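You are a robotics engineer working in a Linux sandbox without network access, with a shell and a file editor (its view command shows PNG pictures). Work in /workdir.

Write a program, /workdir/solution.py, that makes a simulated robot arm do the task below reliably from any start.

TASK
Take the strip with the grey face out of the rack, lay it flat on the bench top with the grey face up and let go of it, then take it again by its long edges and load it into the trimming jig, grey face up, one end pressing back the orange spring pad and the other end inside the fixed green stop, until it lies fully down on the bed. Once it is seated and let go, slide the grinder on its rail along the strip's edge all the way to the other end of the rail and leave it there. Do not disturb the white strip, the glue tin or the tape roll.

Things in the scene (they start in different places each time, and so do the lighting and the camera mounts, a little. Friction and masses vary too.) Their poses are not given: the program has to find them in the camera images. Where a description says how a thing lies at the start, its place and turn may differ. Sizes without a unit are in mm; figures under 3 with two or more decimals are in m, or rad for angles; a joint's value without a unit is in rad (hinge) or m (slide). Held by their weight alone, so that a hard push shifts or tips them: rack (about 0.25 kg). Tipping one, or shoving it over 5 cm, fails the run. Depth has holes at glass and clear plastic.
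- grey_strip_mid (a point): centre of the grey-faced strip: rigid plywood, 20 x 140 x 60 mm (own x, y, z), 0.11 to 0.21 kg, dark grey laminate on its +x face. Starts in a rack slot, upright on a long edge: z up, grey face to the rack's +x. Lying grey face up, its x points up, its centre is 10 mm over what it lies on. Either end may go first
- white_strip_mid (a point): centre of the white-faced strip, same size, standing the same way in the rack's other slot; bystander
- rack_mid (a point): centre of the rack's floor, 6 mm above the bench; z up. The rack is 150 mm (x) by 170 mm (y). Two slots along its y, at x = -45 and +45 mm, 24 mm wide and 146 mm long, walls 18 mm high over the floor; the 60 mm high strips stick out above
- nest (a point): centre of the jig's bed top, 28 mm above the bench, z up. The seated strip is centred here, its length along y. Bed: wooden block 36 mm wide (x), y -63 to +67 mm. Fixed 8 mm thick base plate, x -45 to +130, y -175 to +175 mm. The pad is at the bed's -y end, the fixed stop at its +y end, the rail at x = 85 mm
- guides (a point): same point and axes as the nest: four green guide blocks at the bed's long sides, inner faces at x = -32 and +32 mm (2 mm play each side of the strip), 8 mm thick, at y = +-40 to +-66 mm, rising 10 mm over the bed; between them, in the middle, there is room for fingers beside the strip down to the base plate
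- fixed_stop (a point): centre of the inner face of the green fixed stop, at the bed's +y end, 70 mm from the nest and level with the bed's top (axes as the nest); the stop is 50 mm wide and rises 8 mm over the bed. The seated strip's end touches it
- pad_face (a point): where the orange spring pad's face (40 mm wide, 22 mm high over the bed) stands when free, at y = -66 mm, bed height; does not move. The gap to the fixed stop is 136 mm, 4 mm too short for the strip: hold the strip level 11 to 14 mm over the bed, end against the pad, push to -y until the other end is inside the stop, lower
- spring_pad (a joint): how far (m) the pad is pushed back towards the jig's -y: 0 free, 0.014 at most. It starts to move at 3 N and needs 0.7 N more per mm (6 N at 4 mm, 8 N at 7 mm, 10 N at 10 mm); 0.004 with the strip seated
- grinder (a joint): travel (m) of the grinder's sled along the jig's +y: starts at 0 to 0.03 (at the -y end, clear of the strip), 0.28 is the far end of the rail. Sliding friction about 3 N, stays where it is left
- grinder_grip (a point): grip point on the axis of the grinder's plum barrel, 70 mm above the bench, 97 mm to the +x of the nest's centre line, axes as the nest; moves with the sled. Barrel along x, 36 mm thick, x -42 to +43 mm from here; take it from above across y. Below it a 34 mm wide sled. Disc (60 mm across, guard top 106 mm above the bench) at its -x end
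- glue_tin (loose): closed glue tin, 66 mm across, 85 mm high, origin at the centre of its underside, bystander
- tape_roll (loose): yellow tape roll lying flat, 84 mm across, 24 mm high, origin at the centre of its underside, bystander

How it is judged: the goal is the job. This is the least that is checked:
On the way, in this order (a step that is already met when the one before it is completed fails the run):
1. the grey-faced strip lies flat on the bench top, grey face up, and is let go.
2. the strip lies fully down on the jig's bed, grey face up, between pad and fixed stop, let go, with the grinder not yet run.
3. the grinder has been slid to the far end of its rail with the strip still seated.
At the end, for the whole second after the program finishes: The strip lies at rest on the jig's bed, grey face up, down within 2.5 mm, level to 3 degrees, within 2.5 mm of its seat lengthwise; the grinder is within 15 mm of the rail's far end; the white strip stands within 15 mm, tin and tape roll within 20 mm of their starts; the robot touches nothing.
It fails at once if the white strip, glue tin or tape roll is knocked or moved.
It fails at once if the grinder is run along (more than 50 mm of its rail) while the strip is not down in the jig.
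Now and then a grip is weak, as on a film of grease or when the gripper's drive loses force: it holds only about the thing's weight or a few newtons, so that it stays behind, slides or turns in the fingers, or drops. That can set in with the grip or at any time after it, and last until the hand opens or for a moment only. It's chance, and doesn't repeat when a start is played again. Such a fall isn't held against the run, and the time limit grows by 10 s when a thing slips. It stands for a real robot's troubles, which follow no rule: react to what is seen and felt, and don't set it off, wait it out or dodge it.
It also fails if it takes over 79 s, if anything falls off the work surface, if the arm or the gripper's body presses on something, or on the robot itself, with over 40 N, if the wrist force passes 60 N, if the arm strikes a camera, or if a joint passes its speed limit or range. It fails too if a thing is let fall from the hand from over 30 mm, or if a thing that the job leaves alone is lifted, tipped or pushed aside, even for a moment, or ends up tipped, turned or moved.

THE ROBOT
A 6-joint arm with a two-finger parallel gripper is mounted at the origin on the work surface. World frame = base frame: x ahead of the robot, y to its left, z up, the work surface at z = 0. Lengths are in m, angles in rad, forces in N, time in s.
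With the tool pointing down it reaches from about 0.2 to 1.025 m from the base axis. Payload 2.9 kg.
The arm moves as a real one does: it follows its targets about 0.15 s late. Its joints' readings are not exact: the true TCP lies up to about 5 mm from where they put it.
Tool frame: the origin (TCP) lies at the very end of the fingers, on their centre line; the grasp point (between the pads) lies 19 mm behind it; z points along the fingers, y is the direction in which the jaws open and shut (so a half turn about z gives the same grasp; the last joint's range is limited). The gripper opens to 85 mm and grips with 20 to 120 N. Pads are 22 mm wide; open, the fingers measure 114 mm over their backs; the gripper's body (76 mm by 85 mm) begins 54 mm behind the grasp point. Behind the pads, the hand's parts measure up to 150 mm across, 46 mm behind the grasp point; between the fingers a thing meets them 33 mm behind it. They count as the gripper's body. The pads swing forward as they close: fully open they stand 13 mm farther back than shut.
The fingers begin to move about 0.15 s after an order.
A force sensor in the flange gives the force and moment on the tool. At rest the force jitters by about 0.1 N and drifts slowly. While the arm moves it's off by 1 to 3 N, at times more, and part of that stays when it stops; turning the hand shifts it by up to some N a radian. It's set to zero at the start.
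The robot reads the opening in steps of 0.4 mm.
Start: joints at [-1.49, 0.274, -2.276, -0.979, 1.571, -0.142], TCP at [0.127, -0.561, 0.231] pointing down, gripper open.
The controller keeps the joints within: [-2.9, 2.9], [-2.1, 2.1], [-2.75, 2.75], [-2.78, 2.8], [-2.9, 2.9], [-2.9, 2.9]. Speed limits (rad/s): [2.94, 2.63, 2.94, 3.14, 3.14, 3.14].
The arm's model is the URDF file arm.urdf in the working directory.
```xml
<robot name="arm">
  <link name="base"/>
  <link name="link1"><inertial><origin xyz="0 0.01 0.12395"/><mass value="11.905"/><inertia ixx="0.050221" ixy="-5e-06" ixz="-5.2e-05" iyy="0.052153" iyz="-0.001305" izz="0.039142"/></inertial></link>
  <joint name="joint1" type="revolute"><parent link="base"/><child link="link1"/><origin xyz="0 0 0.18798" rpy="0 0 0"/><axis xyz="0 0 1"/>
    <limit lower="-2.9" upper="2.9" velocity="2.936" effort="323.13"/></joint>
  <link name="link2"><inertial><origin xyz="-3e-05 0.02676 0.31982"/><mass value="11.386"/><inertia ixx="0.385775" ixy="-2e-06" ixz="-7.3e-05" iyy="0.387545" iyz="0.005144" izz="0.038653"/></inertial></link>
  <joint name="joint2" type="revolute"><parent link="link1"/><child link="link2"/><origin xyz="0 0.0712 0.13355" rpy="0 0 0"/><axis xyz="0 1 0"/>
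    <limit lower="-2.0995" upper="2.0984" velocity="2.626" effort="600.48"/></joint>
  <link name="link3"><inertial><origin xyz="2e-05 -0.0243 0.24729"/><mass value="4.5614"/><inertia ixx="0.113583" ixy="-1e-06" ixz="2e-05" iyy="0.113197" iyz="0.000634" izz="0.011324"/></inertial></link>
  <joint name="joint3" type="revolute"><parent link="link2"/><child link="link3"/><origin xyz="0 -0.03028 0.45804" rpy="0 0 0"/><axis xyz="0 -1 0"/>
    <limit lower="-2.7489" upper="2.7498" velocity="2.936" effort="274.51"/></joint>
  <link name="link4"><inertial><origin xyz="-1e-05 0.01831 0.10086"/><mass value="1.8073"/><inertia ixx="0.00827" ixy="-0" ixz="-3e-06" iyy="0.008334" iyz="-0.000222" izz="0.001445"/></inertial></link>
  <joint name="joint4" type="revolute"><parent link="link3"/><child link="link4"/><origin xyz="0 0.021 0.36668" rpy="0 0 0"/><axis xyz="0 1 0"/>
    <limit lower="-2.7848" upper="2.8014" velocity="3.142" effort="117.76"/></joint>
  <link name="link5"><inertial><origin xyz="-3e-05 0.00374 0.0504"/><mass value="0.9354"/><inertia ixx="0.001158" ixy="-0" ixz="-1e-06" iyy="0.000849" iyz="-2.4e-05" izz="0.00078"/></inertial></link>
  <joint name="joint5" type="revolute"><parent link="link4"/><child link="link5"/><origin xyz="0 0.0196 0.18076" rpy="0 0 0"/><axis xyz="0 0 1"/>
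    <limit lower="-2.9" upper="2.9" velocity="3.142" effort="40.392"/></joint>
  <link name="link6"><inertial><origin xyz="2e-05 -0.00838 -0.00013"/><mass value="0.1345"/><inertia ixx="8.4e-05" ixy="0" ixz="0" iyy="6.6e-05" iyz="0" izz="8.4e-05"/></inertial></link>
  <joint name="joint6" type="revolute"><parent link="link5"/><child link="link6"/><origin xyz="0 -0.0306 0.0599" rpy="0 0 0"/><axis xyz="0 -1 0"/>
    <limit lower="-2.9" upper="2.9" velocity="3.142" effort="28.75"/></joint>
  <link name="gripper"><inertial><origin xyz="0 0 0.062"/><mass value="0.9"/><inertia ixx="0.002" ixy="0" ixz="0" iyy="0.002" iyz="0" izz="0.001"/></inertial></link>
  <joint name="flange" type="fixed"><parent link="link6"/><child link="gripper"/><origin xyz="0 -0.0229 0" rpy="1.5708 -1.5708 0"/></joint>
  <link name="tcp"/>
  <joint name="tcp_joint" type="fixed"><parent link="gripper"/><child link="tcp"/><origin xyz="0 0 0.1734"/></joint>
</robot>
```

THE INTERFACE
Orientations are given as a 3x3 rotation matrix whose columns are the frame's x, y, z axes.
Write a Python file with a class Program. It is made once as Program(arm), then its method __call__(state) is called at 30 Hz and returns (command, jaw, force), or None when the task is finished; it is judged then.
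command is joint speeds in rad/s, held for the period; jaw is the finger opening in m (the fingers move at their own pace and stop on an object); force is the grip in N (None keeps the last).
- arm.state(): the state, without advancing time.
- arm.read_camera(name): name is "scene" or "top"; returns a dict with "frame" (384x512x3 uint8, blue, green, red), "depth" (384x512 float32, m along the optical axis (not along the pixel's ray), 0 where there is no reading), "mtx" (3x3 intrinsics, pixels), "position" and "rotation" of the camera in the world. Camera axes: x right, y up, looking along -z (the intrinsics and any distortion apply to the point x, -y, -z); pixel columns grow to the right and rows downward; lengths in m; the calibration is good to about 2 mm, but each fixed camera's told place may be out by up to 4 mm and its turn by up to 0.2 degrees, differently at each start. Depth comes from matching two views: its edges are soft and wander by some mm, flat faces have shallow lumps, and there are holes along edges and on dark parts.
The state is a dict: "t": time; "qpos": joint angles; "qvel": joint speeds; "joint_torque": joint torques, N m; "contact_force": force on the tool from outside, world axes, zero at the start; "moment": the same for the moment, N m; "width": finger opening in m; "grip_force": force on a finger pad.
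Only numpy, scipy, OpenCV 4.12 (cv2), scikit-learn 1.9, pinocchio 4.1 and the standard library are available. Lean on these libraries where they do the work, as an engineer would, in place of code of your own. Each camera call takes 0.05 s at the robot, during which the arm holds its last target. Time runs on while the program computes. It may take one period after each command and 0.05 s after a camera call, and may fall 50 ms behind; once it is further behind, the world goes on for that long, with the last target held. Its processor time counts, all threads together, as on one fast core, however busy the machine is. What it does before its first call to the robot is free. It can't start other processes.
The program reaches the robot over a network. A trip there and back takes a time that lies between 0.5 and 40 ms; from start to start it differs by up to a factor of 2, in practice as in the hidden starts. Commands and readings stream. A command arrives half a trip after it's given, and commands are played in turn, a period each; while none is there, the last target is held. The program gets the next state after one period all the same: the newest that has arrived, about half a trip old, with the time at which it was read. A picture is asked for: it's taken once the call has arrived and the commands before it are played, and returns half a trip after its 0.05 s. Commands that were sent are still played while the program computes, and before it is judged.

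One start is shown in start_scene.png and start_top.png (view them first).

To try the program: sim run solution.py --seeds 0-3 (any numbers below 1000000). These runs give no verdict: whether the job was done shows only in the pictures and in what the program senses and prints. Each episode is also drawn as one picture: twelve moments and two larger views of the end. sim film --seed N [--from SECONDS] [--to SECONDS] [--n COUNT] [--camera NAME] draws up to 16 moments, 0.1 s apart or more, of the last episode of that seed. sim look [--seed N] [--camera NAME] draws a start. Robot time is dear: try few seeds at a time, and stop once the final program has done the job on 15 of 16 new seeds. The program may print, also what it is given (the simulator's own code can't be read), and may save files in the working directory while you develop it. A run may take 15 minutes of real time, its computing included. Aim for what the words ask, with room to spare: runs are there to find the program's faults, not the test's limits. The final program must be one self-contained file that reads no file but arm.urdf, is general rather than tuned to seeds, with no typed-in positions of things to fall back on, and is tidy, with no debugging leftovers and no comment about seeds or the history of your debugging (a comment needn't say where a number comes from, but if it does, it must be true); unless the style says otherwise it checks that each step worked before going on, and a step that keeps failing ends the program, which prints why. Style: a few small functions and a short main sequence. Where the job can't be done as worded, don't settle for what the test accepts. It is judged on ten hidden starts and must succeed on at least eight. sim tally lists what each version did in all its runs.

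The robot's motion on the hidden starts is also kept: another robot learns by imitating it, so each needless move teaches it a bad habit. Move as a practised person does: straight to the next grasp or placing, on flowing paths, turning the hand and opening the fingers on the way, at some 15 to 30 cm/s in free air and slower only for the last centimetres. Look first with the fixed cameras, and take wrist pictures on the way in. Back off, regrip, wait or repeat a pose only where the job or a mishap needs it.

View /workdir/start_scene.png

View /workdir/start_top.png

```bash
cd /workdir; ls -la; sim --help; cat arm.urdf | head -5; nproc; which python python3
```

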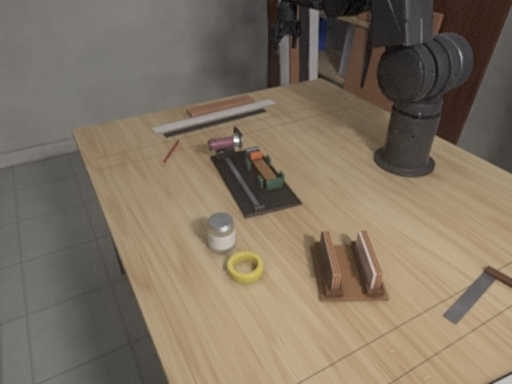

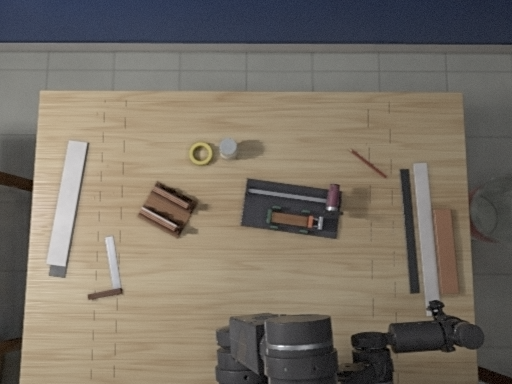

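```text
total 508
drwxr-xr-x  3 agent agent   4096 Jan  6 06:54 .
drwxr-xr-x 23 root  root    4096 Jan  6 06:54 ..
-rw-r--r--  1 agent agent   3059 Jan  1  1970 arm.urdf
drwxr-xr-x  2 agent agent   4096 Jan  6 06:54 pics
-rw-r--r--  1 agent agent 246378 Jan  1  1970 start_scene.png
-rw-r--r--  1 agent agent 253928 Jan  1  1970 start_top.png
usage: sim [-h] {run,look,film,tally} ...

positional arguments:
  {run,look,film,tally}

options:
  -h, --help            show this help message and exit
<robot name="arm">
  <link name="base"/>
  <link name="link1"><inertial><origin xyz="0 0.01 0.12395"/><mass value="11.905"/><inertia ixx="0.050221" ixy="-5e-06" ixz="-5.2e-05" iyy="0.052153" iyz="-0.001305" izz="0.039142"/></inertial></link>
  <joint name="joint1" type="revolute"><parent link="base"/><child link="link1"/><origin xyz="0 0 0.18798" rpy="0 0 0"/><axis xyz="0 0 1"/>
    <limit lower="-2.9" upper="2.9" velocity="2.936" effort="323.13"/></joint>
4
/bin/python
/bin/python3
```

```bash
cd /workdir; for c in run look film tally; do sim $c --help; done; ls pics; python -c "import matplotlib; print(matplotlib.__version__)"; python --version; sim look --seed 1; sim look --seed 2 --camera top
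```

```text
usage: sim run [-h] [--seeds SEEDS] [--film] program

positional arguments:
  program

options:
  -h, --help     show this help message and exit
  --seeds SEEDS
  --film
usage: sim look [-h] [--seed SEED] [--camera CAMERA]

options:
  -h, --help       show this help message and exit
  --seed SEED
  --camera CAMERA
usage: sim film [-h] [--seed SEED] [--from START] [--to STOP] [--n N]
                [--camera CAMERA]

options:
  -h, --help       show this help message and exit
  --seed SEED
  --from START
  --to STOP
  --n N
  --camera CAMERA
usage: sim tally [-h] [program]

positional arguments:
  program

options:
  -h, --help  show this help message and exit
Python 3.13.15
picture: /workdir/pics/look_1.png
picture: /workdir/pics/look_2.png
Traceback (most recent call last):
  File "<string>", line 1, in <module>
    import matplotlib; print(matplotlib.__version__)
    ^^^^^^^^^^^^^^^^^
ModuleNotFoundError: No module named 'matplotlib'
```

```bash
cd /workdir; mkdir -p dev data; cat > dev/capture.py <<'E'
import numpy as np, pickle, os, time
class Program:
    def __init__(s, arm):
        s.arm=arm
    def __call__(s, st):
        d={'state':st}
        for n in ('top','scene'):
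            d[n]=[s.arm.read_camera(n) for _ in range(4)]
        k=len([f for f in os.listdir('/workdir/data') if f.startswith('cap')])
        pickle.dump(d,open(f'/workdir/data/cap{k}.pkl','wb'))
        print(k,st, s.arm.state()['t'])
        return None
E
for i in 0 1 2 3 4 5 6 7 8 9 10 11; do sim run dev/capture.py --seeds $i | tail -8; done; ls data pics
```

View /workdir/pics/look_1.png

```text
seed 0: ran (1.76 s)
  peaks (forces smoothed over 0.04 s; joint_speed as a share of its limit): {'wrist_N': 0.02, 'joint_speed': 0.0}
  printed:
    0 {'t': 0.0, 'qpos': array([-1.49030478,  0.27429248, -2.27618311, -0.97846655,  1.57079994,
           -0.14231334]), 'qvel': array([ 0.00051986, -0.00022506, -0.00113823, -0.0005599 , -0.001059  ,
           -0.00010941]), 'joint_torque': array([ 5.98232878e-04, -4.00476562e+01,  2.01788915e+01, -6.36378607e+00,
           -6.30621360e-04,  2.14674935e-03]), 'contact_force': array([0., 0., 0.]), 'moment': array([-7.72558691e-05, -1.08701476e-03,  6.57546533e-04]), 'grip_force': 0.0, 'width': 0.085536} 0.4583
1 run
seed 1: ran (1.77 s)
  peaks (forces smoothed over 0.04 s; joint_speed as a share of its limit): {'wrist_N': 0.02, 'joint_speed': 0.0}
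  printed:
    1 {'t': 0.0, 'qpos': array([-1.49029857,  0.27429817, -2.27619177, -0.97847273,  1.57080169,
           -0.14229692]), 'qvel': array([-0.00022443,  0.00029961, -0.00097949, -0.00015674,  0.00101213,
            0.00082972]), 'joint_torque': array([ 1.78036806e-03, -4.00548046e+01,  2.01815896e+01, -6.36297651e+00,
            5.39327641e-03,  5.04265722e-03]), 'contact_force': array([0., 0., 0.]), 'moment': array([0.01259912, 0.00839893, 0.00474749]), 'grip_force': 0.0, 'width': 0.085536} 0.475
1 run
seed 2: ran (1.74 s)
  peaks (forces smoothed over 0.04 s; joint_speed as a share of its limit): {'wrist_N': 0.02, 'joint_speed': 0.0}
  printed:
    2 {'t': 0.0, 'qpos': array([-1.49029022,  0.27429838, -2.27618778, -0.97846713,  1.57079494,
           -0.14229194]), 'qvel': array([-0.00035864, -0.00037238,  0.00062405,  0.00027638,  0.00049061,
           -0.00090082]), 'joint_torque': array([ 6.17816181e-04, -4.00596098e+01,  2.01786785e+01, -6.36389475e+00,
           -1.35978541e-04, -3.96053619e-03]), 'contact_force': array([0., 0., 0.]), 'moment': array([-0.00019341,  0.00183038,  0.00138028]), 'grip_force': 0.0, 'width': 0.085536} 0.4417
1 run
seed 3: ran (1.74 s)
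  peaks (forces smoothed over 0.04 s; joint_speed as a share of its limit): {'wrist_N': 0.02, 'joint_speed': 0.0}
  printed:
    3 {'t': 0.0, 'qpos': array([-1.49029624,  0.27429726, -2.27619398, -0.97846783,  1.57081005,
           -0.14230019]), 'qvel': array([-5.35895118e-04,  6.47642645e-04,  5.73970000e-05,  4.90633242e-04,
           -3.74182295e-04, -6.48063282e-04]), 'joint_torque': array([-3.94474455e-03, -4.00676830e+01,  2.01774504e+01, -6.35777892e+00,
            2.43643380e-03, -8.15524881e-04]), 'contact_force': array([0., 0., 0.]), 'moment': array([-0.00991859,  0.00155352,  0.00756119]), 'grip_force': 0.0, 'width': 0.085536} 0.4417
1 run
seed 4: ran (1.75 s)
  peaks (forces smoothed over 0.04 s; joint_speed as a share of its limit): {'wrist_N': 0.02, 'joint_speed': 0.0}
  printed:
    4 {'t': 0.0, 'qpos': array([-1.49029711,  0.27429843, -2.27618953, -0.97846285,  1.57080299,
           -0.14230062]), 'qvel': array([-0.00013598,  0.00036475, -0.00036653, -0.00059238, -0.00065833,
            0.00014662]), 'joint_torque': array([-3.32871534e-04, -4.00638394e+01,  2.01774260e+01, -6.36173297e+00,
           -5.01114891e-03, -3.01685307e-03]), 'contact_force': array([0., 0., 0.]), 'moment': array([ 0.00175948, -0.00329081,  0.01539939]), 'grip_force': 0.0, 'width': 0.085536} 0.45
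1 run
seed 5: ran (1.74 s)
  peaks (forces smoothed over 0.04 s; joint_speed as a share of its limit): {'wrist_N': 0.02, 'joint_speed': 0.0}
  printed:
    5 {'t': 0.0, 'qpos': array([-1.49029577,  0.27429185, -2.27619115, -0.9784773 ,  1.57080417,
           -0.14230842]), 'qvel': array([ 0.00027411,  0.00124578, -0.00058512, -0.00107259,  0.00017016,
           -0.00012633]), 'joint_torque': array([ 2.06341069e-04, -4.00738305e+01,  2.01719659e+01, -6.35922041e+00,
           -6.47425117e-03,  2.50414580e-03]), 'contact_force': array([0., 0., 0.]), 'moment': array([-0.01482023, -0.00521244, -0.00126437]), 'grip_force': 0.0, 'width': 0.085536} 0.4417
1 run
seed 6: ran (1.77 s)
  peaks (forces smoothed over 0.04 s; joint_speed as a share of its limit): {'wrist_N': 0.02, 'joint_speed': 0.0}
  printed:
    6 {'t': 0.0, 'qpos': array([-1.49030534,  0.27429083, -2.27619137, -0.97847049,  1.57079288,
           -0.14229301]), 'qvel': array([-6.00196650e-04,  1.03783437e-03,  1.89009482e-05, -6.77359836e-04,
           -5.06370486e-04,  2.26914363e-04]), 'joint_torque': array([-2.02799029e-03, -4.00644148e+01,  2.01783178e+01, -6.35662441e+00,
            5.08112130e-03,  2.40382916e-03]), 'contact_force': array([0., 0., 0.]), 'moment': array([ 0.00183306, -0.00991794,  0.00683878]), 'grip_force': 0.0, 'width': 0.085536} 0.4667
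1 run
seed 7: ran (1.75 s)
  peaks (forces smoothed over 0.04 s; joint_speed as a share of its limit): {'wrist_N': 0.02, 'joint_speed': 0.0}
  printed:
    7 {'t': 0.0, 'qpos': array([-1.49030306,  0.27429864, -2.27619269, -0.97847968,  1.57080304,
           -0.14230641]), 'qvel': array([-4.47543471e-04,  1.50534326e-04, -3.52221874e-06, -1.50191625e-05,
            7.30902710e-04, -7.31550736e-04]), 'joint_torque': array([-4.74420656e-04, -4.00582687e+01,  2.01738994e+01, -6.35142563e+00,
           -4.31298556e-03, -7.61484458e-03]), 'contact_force': array([0., 0., 0.]), 'moment': array([ 0.01168754, -0.00407378, -0.01079115]), 'grip_force': 0.0, 'width': 0.085536} 0.45
1 run
seed 8: ran (1.76 s)
  peaks (forces smoothed over 0.04 s; joint_speed as a share of its limit): {'wrist_N': 0.02, 'joint_speed': 0.0}
  printed:
    8 {'t': 0.0, 'qpos': array([-1.49029818,  0.27429437, -2.27620244, -0.97846363,  1.57080729,
           -0.14229107]), 'qvel': array([-3.90356891e-04,  4.58573413e-04, -9.31459213e-06, -9.73106490e-05,
           -1.39929967e-04,  1.53168277e-04]), 'joint_torque': array([-1.29377418e-03, -4.00687987e+01,  2.01693627e+01, -6.35159121e+00,
           -5.68631525e-03, -1.94985976e-03]), 'contact_force': array([0., 0., 0.]), 'moment': array([-0.01111044,  0.00389112,  0.00235937]), 'grip_force': 0.0, 'width': 0.085536} 0.4583
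1 run
seed 9: ran (1.77 s)
  peaks (forces smoothed over 0.04 s; joint_speed as a share of its limit): {'wrist_N': 0.02, 'joint_speed': 0.0}
  printed:
    9 {'t': 0.0, 'qpos': array([-1.49029071,  0.27428941, -2.27618149, -0.97845605,  1.57079319,
           -0.14229608]), 'qvel': array([-7.87160134e-04, -2.30745760e-04, -3.77412925e-04, -1.79591538e-04,
            2.24382813e-05, -6.23925963e-04]), 'joint_torque': array([-3.92515651e-03, -4.00608619e+01,  2.01788815e+01, -6.36662752e+00,
           -5.49230169e-03,  7.11349274e-03]), 'contact_force': array([0., 0., 0.]), 'moment': array([ 0.00240278, -0.00595417, -0.00563387]), 'grip_force': 0.0, 'width': 0.085536} 0.4667
1 run
seed 10: ran (1.74 s)
  peaks (forces smoothed over 0.04 s; joint_speed as a share of its limit): {'wrist_N': 0.02, 'joint_speed': 0.0}
  printed:
    10 {'t': 0.0, 'qpos': array([-1.49029865,  0.27430463, -2.27619123, -0.97846334,  1.57080477,
           -0.14230534]), 'qvel': array([ 3.30863815e-04,  4.28526173e-04,  6.07627443e-04, -4.74636898e-04,
            1.07260757e-04, -5.76285005e-05]), 'joint_torque': array([-3.76459962e-03, -4.00660814e+01,  2.01733628e+01, -6.35684977e+00,
            6.86983359e-03,  1.86233784e-04]), 'contact_force': array([0., 0., 0.]), 'moment': array([-0.01043332,  0.00671747,  0.00573134]), 'grip_force': 0.0, 'width': 0.085536} 0.4417
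1 run
seed 11: ran (1.76 s)
  peaks (forces smoothed over 0.04 s; joint_speed as a share of its limit): {'wrist_N': 0.02, 'joint_speed': 0.0}
  printed:
    11 {'t': 0.0, 'qpos': array([-1.49029107,  0.27429606, -2.27619997, -0.97848353,  1.57080492,
           -0.14229172]), 'qvel': array([ 0.00042555, -0.00017578, -0.00102136, -0.00102028, -0.00032146,
           -0.00035336]), 'joint_torque': array([-4.28116508e-03, -4.00663664e+01,  2.01700546e+01, -6.35214991e+00,
            2.03710672e-03, -1.15597999e-02]), 'contact_force': array([0., 0., 0.]), 'moment': array([ 0.00682709, -0.01261808, -0.01126912]), 'grip_force': 0.0, 'width': 0.085536} 0.4583
1 run
data:
cap0.pkl
cap1.pkl
cap10.pkl
cap11.pkl
cap2.pkl
cap3.pkl
cap4.pkl
cap5.pkl
cap6.pkl
cap7.pkl
cap8.pkl
cap9.pkl

pics:
look_1.png
look_2.png
```

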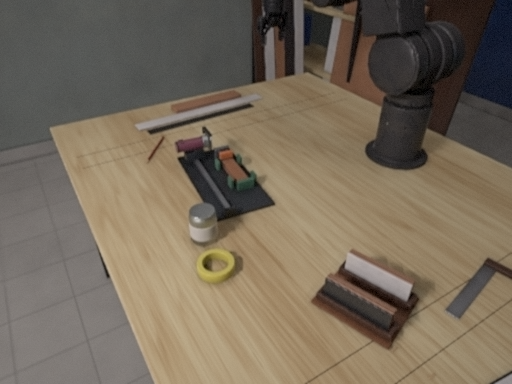

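```bash
cd /workdir; cat > dev/view.py <<'E'
import numpy as np, pickle, cv2
np.set_printoptions(precision=4,suppress=True)
D=[pickle.load(open(f'data/cap{k}.pkl','rb')) for k in range(12)]
for n in ('top','scene'):
    for d in D[:3]: print(n,d[n][0]['mtx'],d[n][0]['position'],d[n][0]['rotation'],d[n][0].keys())
    ims=[d[n][0]['frame'] for d in D]
    cv2.imwrite(f'pics/all_{n}.png',np.vstack([np.hstack(ims[i:i+3]) for i in range(0,12,3)]))
def cloud(c):
    K=c['mtx'];v,u=np.mgrid[:384,:512];z=c['depth']
    P=np.stack([(u-K[0,2])/K[0,0]*z,-(v-K[1,2])/K[1,1]*z,-z],-1)
    return P@np.array(c['rotation']).T+c['position']
out=[]
for n in ('top','scene'):
    c=D[0][n][0];P=cloud(c)
    h=cv2.applyColorMap(np.clip((P[...,2]+.01)/.1*255,0,255).astype('u1'),cv2.COLORMAP_TURBO);h[c['depth']==0]=0
    sl=np.s_[120:260,120:360] if n=='top' else np.s_[115:315,180:420]
    out.append(np.hstack([cv2.resize(x[sl],None,fx=4,fy=4,interpolation=0) for x in (c['frame'],h)]))
    d=np.array([x['depth'] for x in D[0][n]]);print(np.median(d.std(0)), np.median(np.array([x['frame'] for x in D[0][n]]).std(0)))
cv2.imwrite('pics/depth.png',np.vstack(out))
E
python dev/view.py
```

View /workdir/pics/all_top.png

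View /workdir/pics/all_scene.png

View /workdir/pics/depth.png

```text
top [[492.1123   0.     253.1573]
 [  0.     492.1123 194.3875]
 [  0.       0.       1.    ]] [ 0.2787 -0.0235  1.7632] [[-0.0059  0.9868 -0.1616]
 [-1.     -0.0057  0.0016]
 [ 0.0007  0.1616  0.9868]] dict_keys(['frame', 'depth', 'mtx', 'position', 'rotation'])
top [[492.1123   0.     253.1573]
 [  0.     492.1123 194.3875]
 [  0.       0.       1.    ]] [ 0.2637 -0.0137  1.7859] [[-0.02    0.9858 -0.1669]
 [-0.9998 -0.0204 -0.0009]
 [-0.0043  0.1668  0.986 ]] dict_keys(['frame', 'depth', 'mtx', 'position', 'rotation'])
top [[492.1123   0.     253.1573]
 [  0.     492.1123 194.3875]
 [  0.       0.       1.    ]] [0.2733 0.0042 1.7889] [[ 0.0148  0.9863 -0.1645]
 [-0.9997  0.0178  0.0168]
 [ 0.0195  0.1642  0.9862]] dict_keys(['frame', 'depth', 'mtx', 'position', 'rotation'])
scene [[398.6268   0.     255.5011]
 [  0.     398.6268 186.109 ]
 [  0.       0.       1.    ]] [0.9975 0.7581 0.6987] [[-0.8632 -0.2885  0.4143]
 [ 0.5048 -0.5046  0.7004]
 [ 0.007   0.8137  0.5812]] dict_keys(['frame', 'depth', 'mtx', 'position', 'rotation'])
scene [[398.6268   0.     255.5011]
 [  0.     398.6268 186.109 ]
 [  0.       0.       1.    ]] [0.9994 0.7361 0.6622] [[-0.8527 -0.2949  0.4312]
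 [ 0.5224 -0.4905  0.6976]
 [ 0.0057  0.82    0.5723]] dict_keys(['frame', 'depth', 'mtx', 'position', 'rotation'])
scene [[398.6268   0.     255.5011]
 [  0.     398.6268 186.109 ]
 [  0.       0.       1.    ]] [1.0175 0.7626 0.6864] [[-0.8562 -0.3094  0.4138]
 [ 0.5162 -0.477   0.7114]
 [-0.0227  0.8227  0.5681]] dict_keys(['frame', 'depth', 'mtx', 'position', 'rotation'])
0.004652462 1.224744871391589
0.0028375029 1.118033988749895
```

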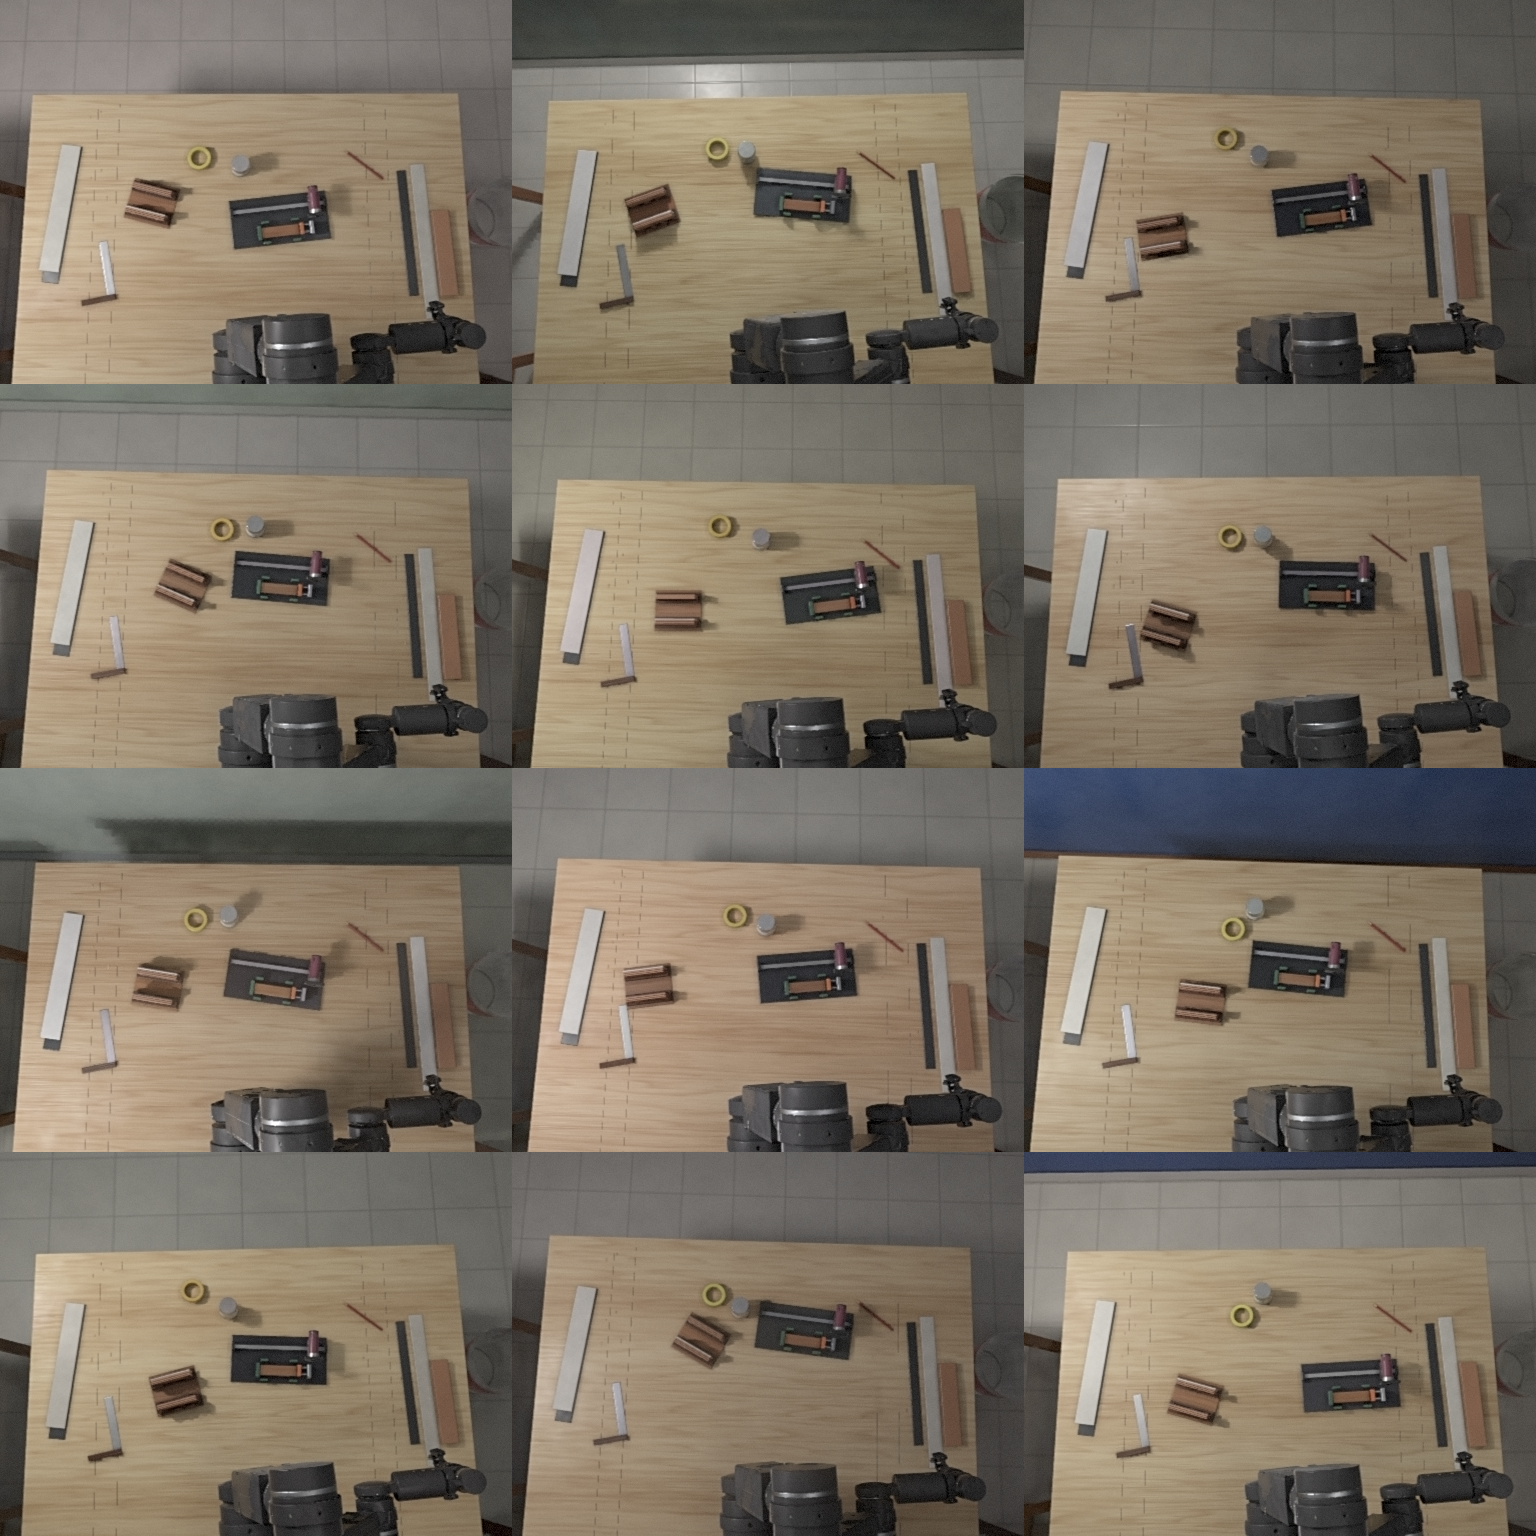

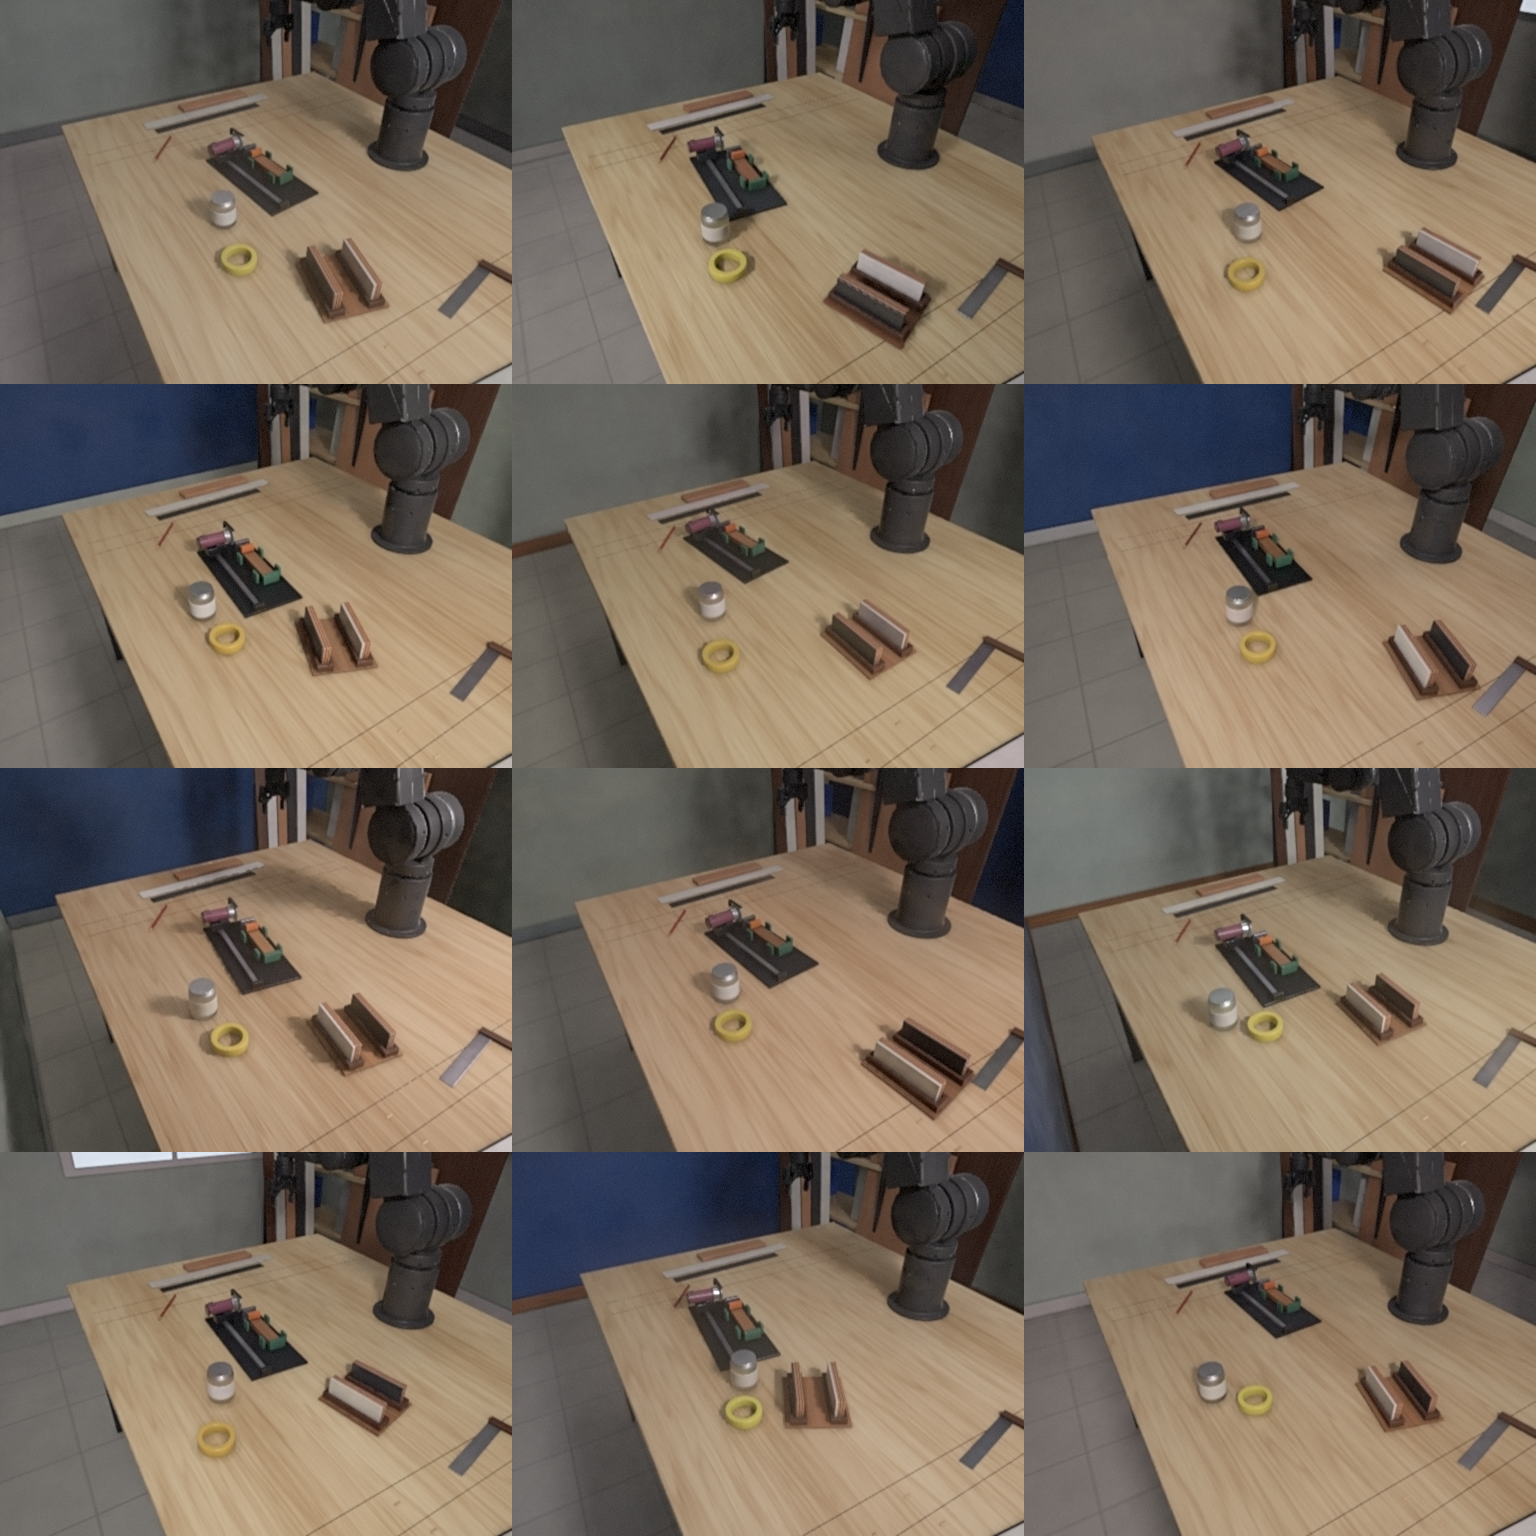

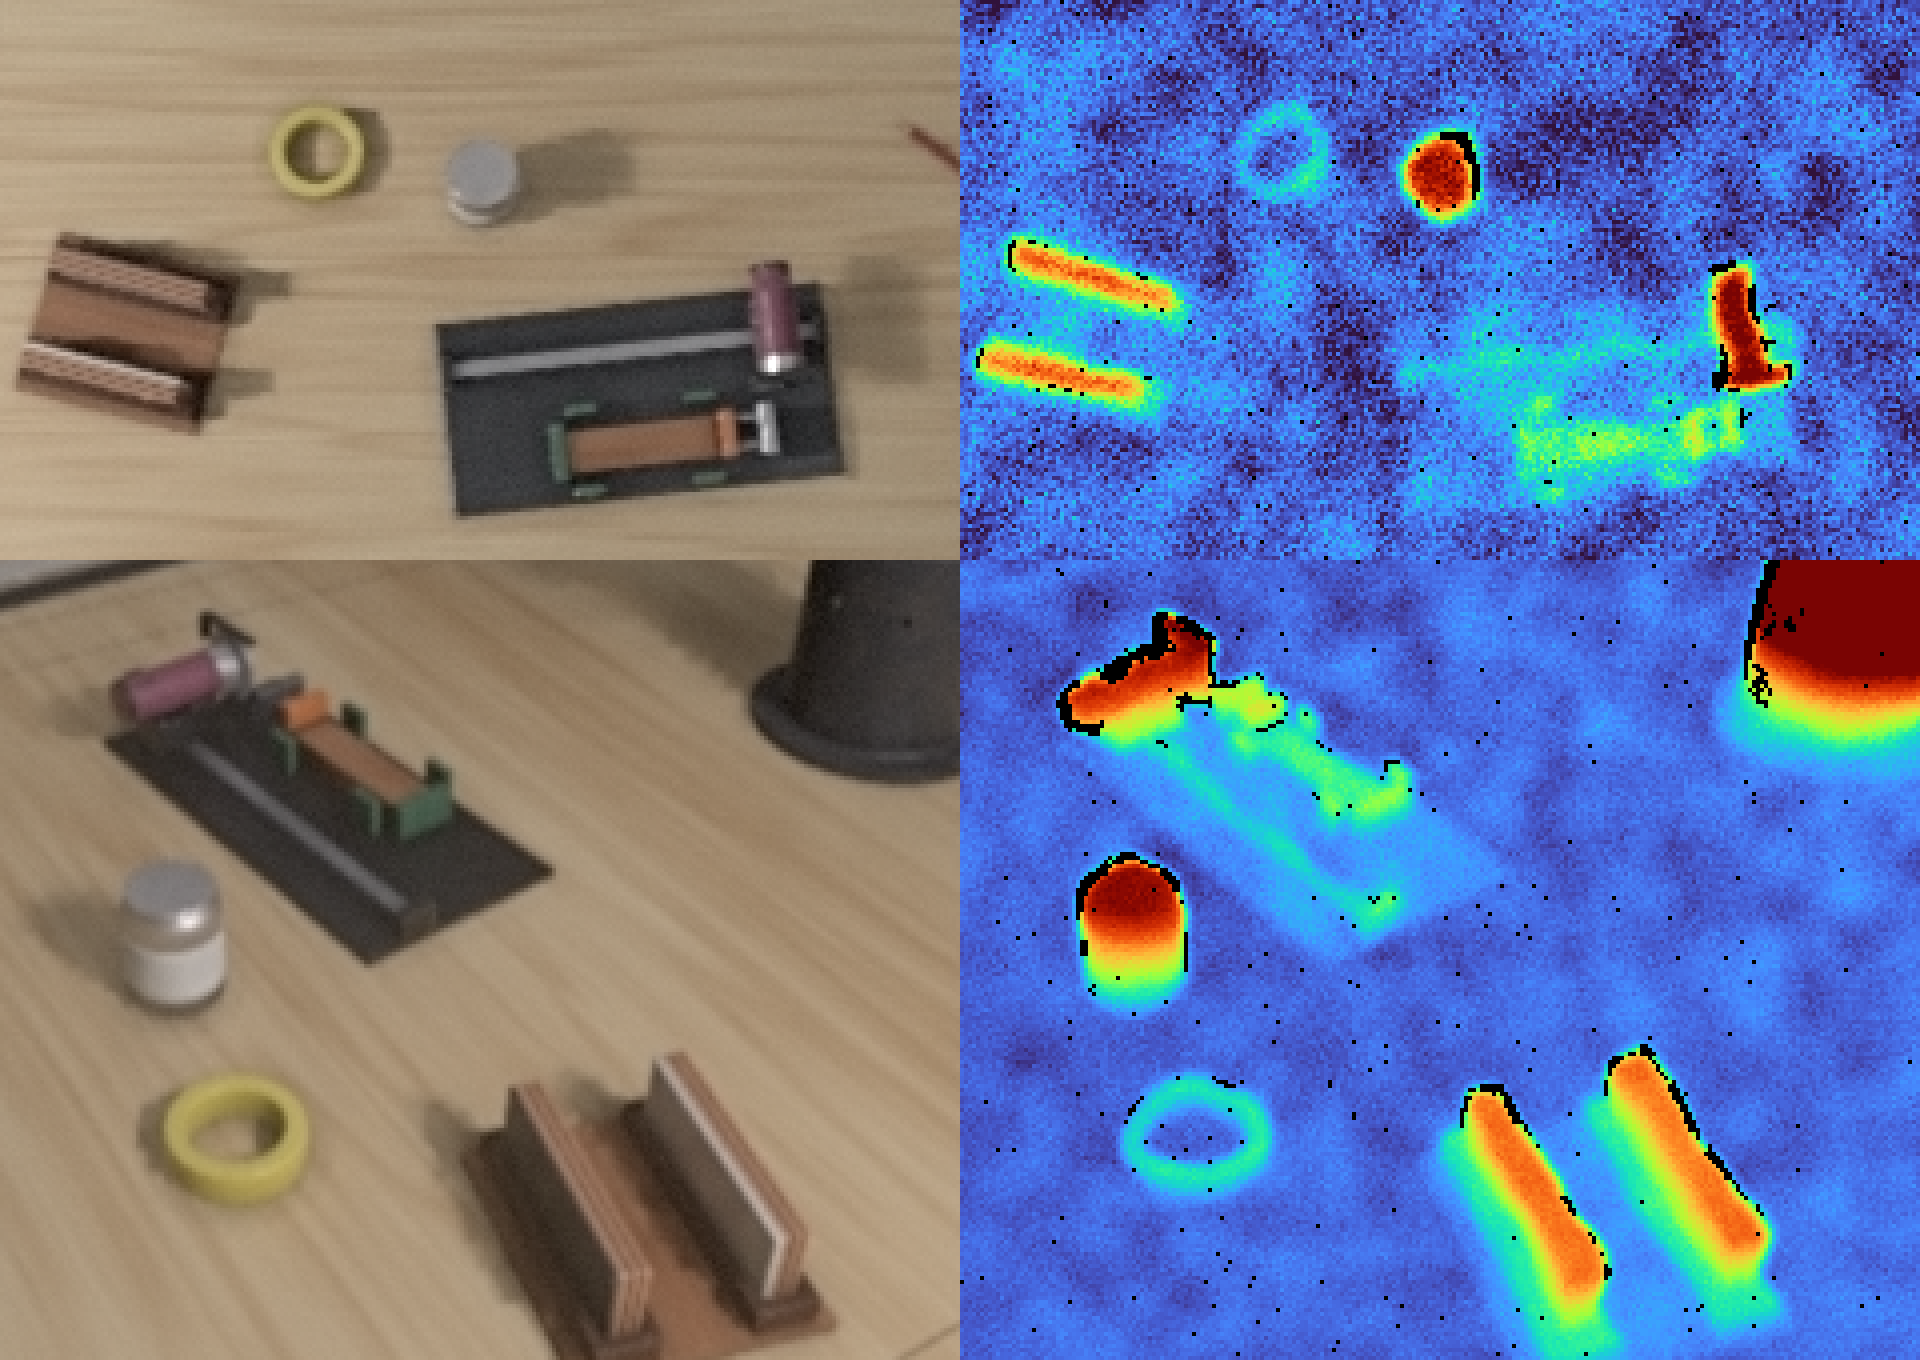

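```bash
cd /workdir; cat > dev/v2.py <<'E'
import numpy as np, pickle, cv2
np.set_printoptions(precision=2,suppress=True)
D=[pickle.load(open(f'data/cap{k}.pkl','rb')) for k in range(12)]
def cloud(c,z):
    K=c['mtx'];v,u=np.mgrid[:384,:512]
    P=np.stack([(u-K[0,2])/K[0,0]*z,-(v-K[1,2])/K[1,1]*z,-z],-1)
    return P@np.array(c['rotation']).T+c['position']
res=[]
for d in D:
    s=''
    for n in ('top','scene'):
        for c in d[n][:2]:
            P=cloud(c,c['depth']);m=(c['depth']>0)&(abs(P[...,2])<.02)&(P[...,0]>.1)&(P[...,0]<.92)&(abs(P[...,1])<.6)
            p=P[m];A=np.c_[p[:,0]-.55,p[:,1],np.ones(len(p))];w=np.ones(len(p),bool)
            for i in range(4):
                x=np.linalg.lstsq(A[w],p[w,2],rcond=None)[0];r=p[:,2]-A@x;w=abs(r)<2.5*r[w].std()
            s+=f'{n} {x*1e3} sd {r[w].std()*1e3:.1f} | '
        z=np.mean([c['depth'] for c in d[n]],0);h=cloud(c,z)[...,2]
        res.append(cv2.applyColorMap(np.clip((h+.01)/.02*255,0,255).astype('u1'),cv2.COLORMAP_TURBO))
    print(s)
cv2.imwrite('pics/res.png',np.vstack([np.hstack(res[0:6:2]),np.hstack(res[1:6:2])]))
rows=[]
for k,ct,cs,cj in ((10,(188,187),(305,243),(290,178)),(7,(137,217),(405,295),(295,208)),(3,(182,200),(335,252),(280,194))):
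    r=[]
    for n,c,h in (('top',ct,40),('scene',cs,60),('top',cj,60)):
        f=np.mean([x['frame'] for x in D[k][n]],0)[c[1]-h:c[1]+h,c[0]-h:c[0]+h]
        r.append(cv2.resize(np.clip(f*1.3,0,255).astype('u1'),(560,560),interpolation=cv2.INTER_CUBIC))
    rows.append(np.hstack(r))
cv2.imwrite('pics/zoom.png',np.vstack(rows))
E
python dev/v2.py
```

View /workdir/pics/res.png

View /workdir/pics/zoom.png

```text
top [-0.78  1.38  1.88] sd 5.5 | top [-1.79  0.3   1.92] sd 5.5 | scene [-3.84  2.79  1.65] sd 2.1 | scene [-4.04  2.36  1.84] sd 2.1 | 
top [-2.08  3.09 -1.37] sd 5.7 | top [-1.74  3.34 -1.29] sd 5.8 | scene [ 1.83  2.57 -4.26] sd 2.0 | scene [ 1.51  2.72 -4.19] sd 2.0 | 
top [ 3.06 -0.26  0.54] sd 5.7 | top [ 3.45 -0.93  0.59] sd 5.7 | scene [ 0.42  3.37 -1.53] sd 2.0 | scene [ 0.31  3.63 -1.67] sd 2.0 | 
top [ 0.59 -1.24 -4.68] sd 5.6 | top [ 0.6  -1.86 -4.75] sd 5.6 | scene [ 1.2  -1.08 -1.02] sd 2.0 | scene [ 0.9  -0.86 -1.14] sd 2.1 | 
top [-2.72 -2.12  0.01] sd 5.7 | top [-2.07 -1.17  0.05] sd 5.8 | scene [-2.16  1.45  0.13] sd 2.0 | scene [-1.42  1.71 -0.  ] sd 2.0 | 
top [-0.62  0.26 -1.12] sd 5.6 | top [-0.09  0.3  -0.97] sd 5.5 | scene [-1.79 -0.87  2.79] sd 2.1 | scene [-1.66 -0.16  2.62] sd 2.0 | 
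top [-0.81 -3.43 -6.65] sd 5.5 | top [-0.85 -2.86 -6.58] sd 5.6 | scene [1.33 0.02 0.08] sd 2.0 | scene [1.27 0.12 0.01] sd 2.0 | 
top [ 2.5  -0.43  0.97] sd 5.7 | top [2.84 0.18 0.98] sd 5.6 | scene [-1.79  0.87 -0.36] sd 1.9 | scene [-2.42  0.93 -0.32] sd 1.9 | 
top [-1.02 -0.63  1.51] sd 5.6 | top [-0.78 -0.46  1.5 ] sd 5.6 | scene [ 1.66 -2.11 -1.88] sd 2.0 | scene [ 1.57 -1.98 -2.02] sd 2.0 | 
top [-0.59  0.25 -0.14] sd 5.8 | top [-0.46 -0.67 -0.34] sd 5.8 | scene [ 1.15  2.82 -2.29] sd 2.0 | scene [ 0.94  3.22 -2.38] sd 2.0 | 
top [-0.7   2.13  1.32] sd 5.7 | top [-1.35  1.67  1.29] sd 5.7 | scene [ 2.62  1.88 -3.87] sd 2.0 | scene [ 2.31  1.45 -3.81] sd 2.0 | 
top [-2.81 -1.82 -1.05] sd 5.8 | top [-3.67 -1.57 -0.68] sd 5.7 | scene [-1.24  0.02 -4.07] sd 2.0 | scene [-1.33  0.29 -4.17] sd 2.0 |
```

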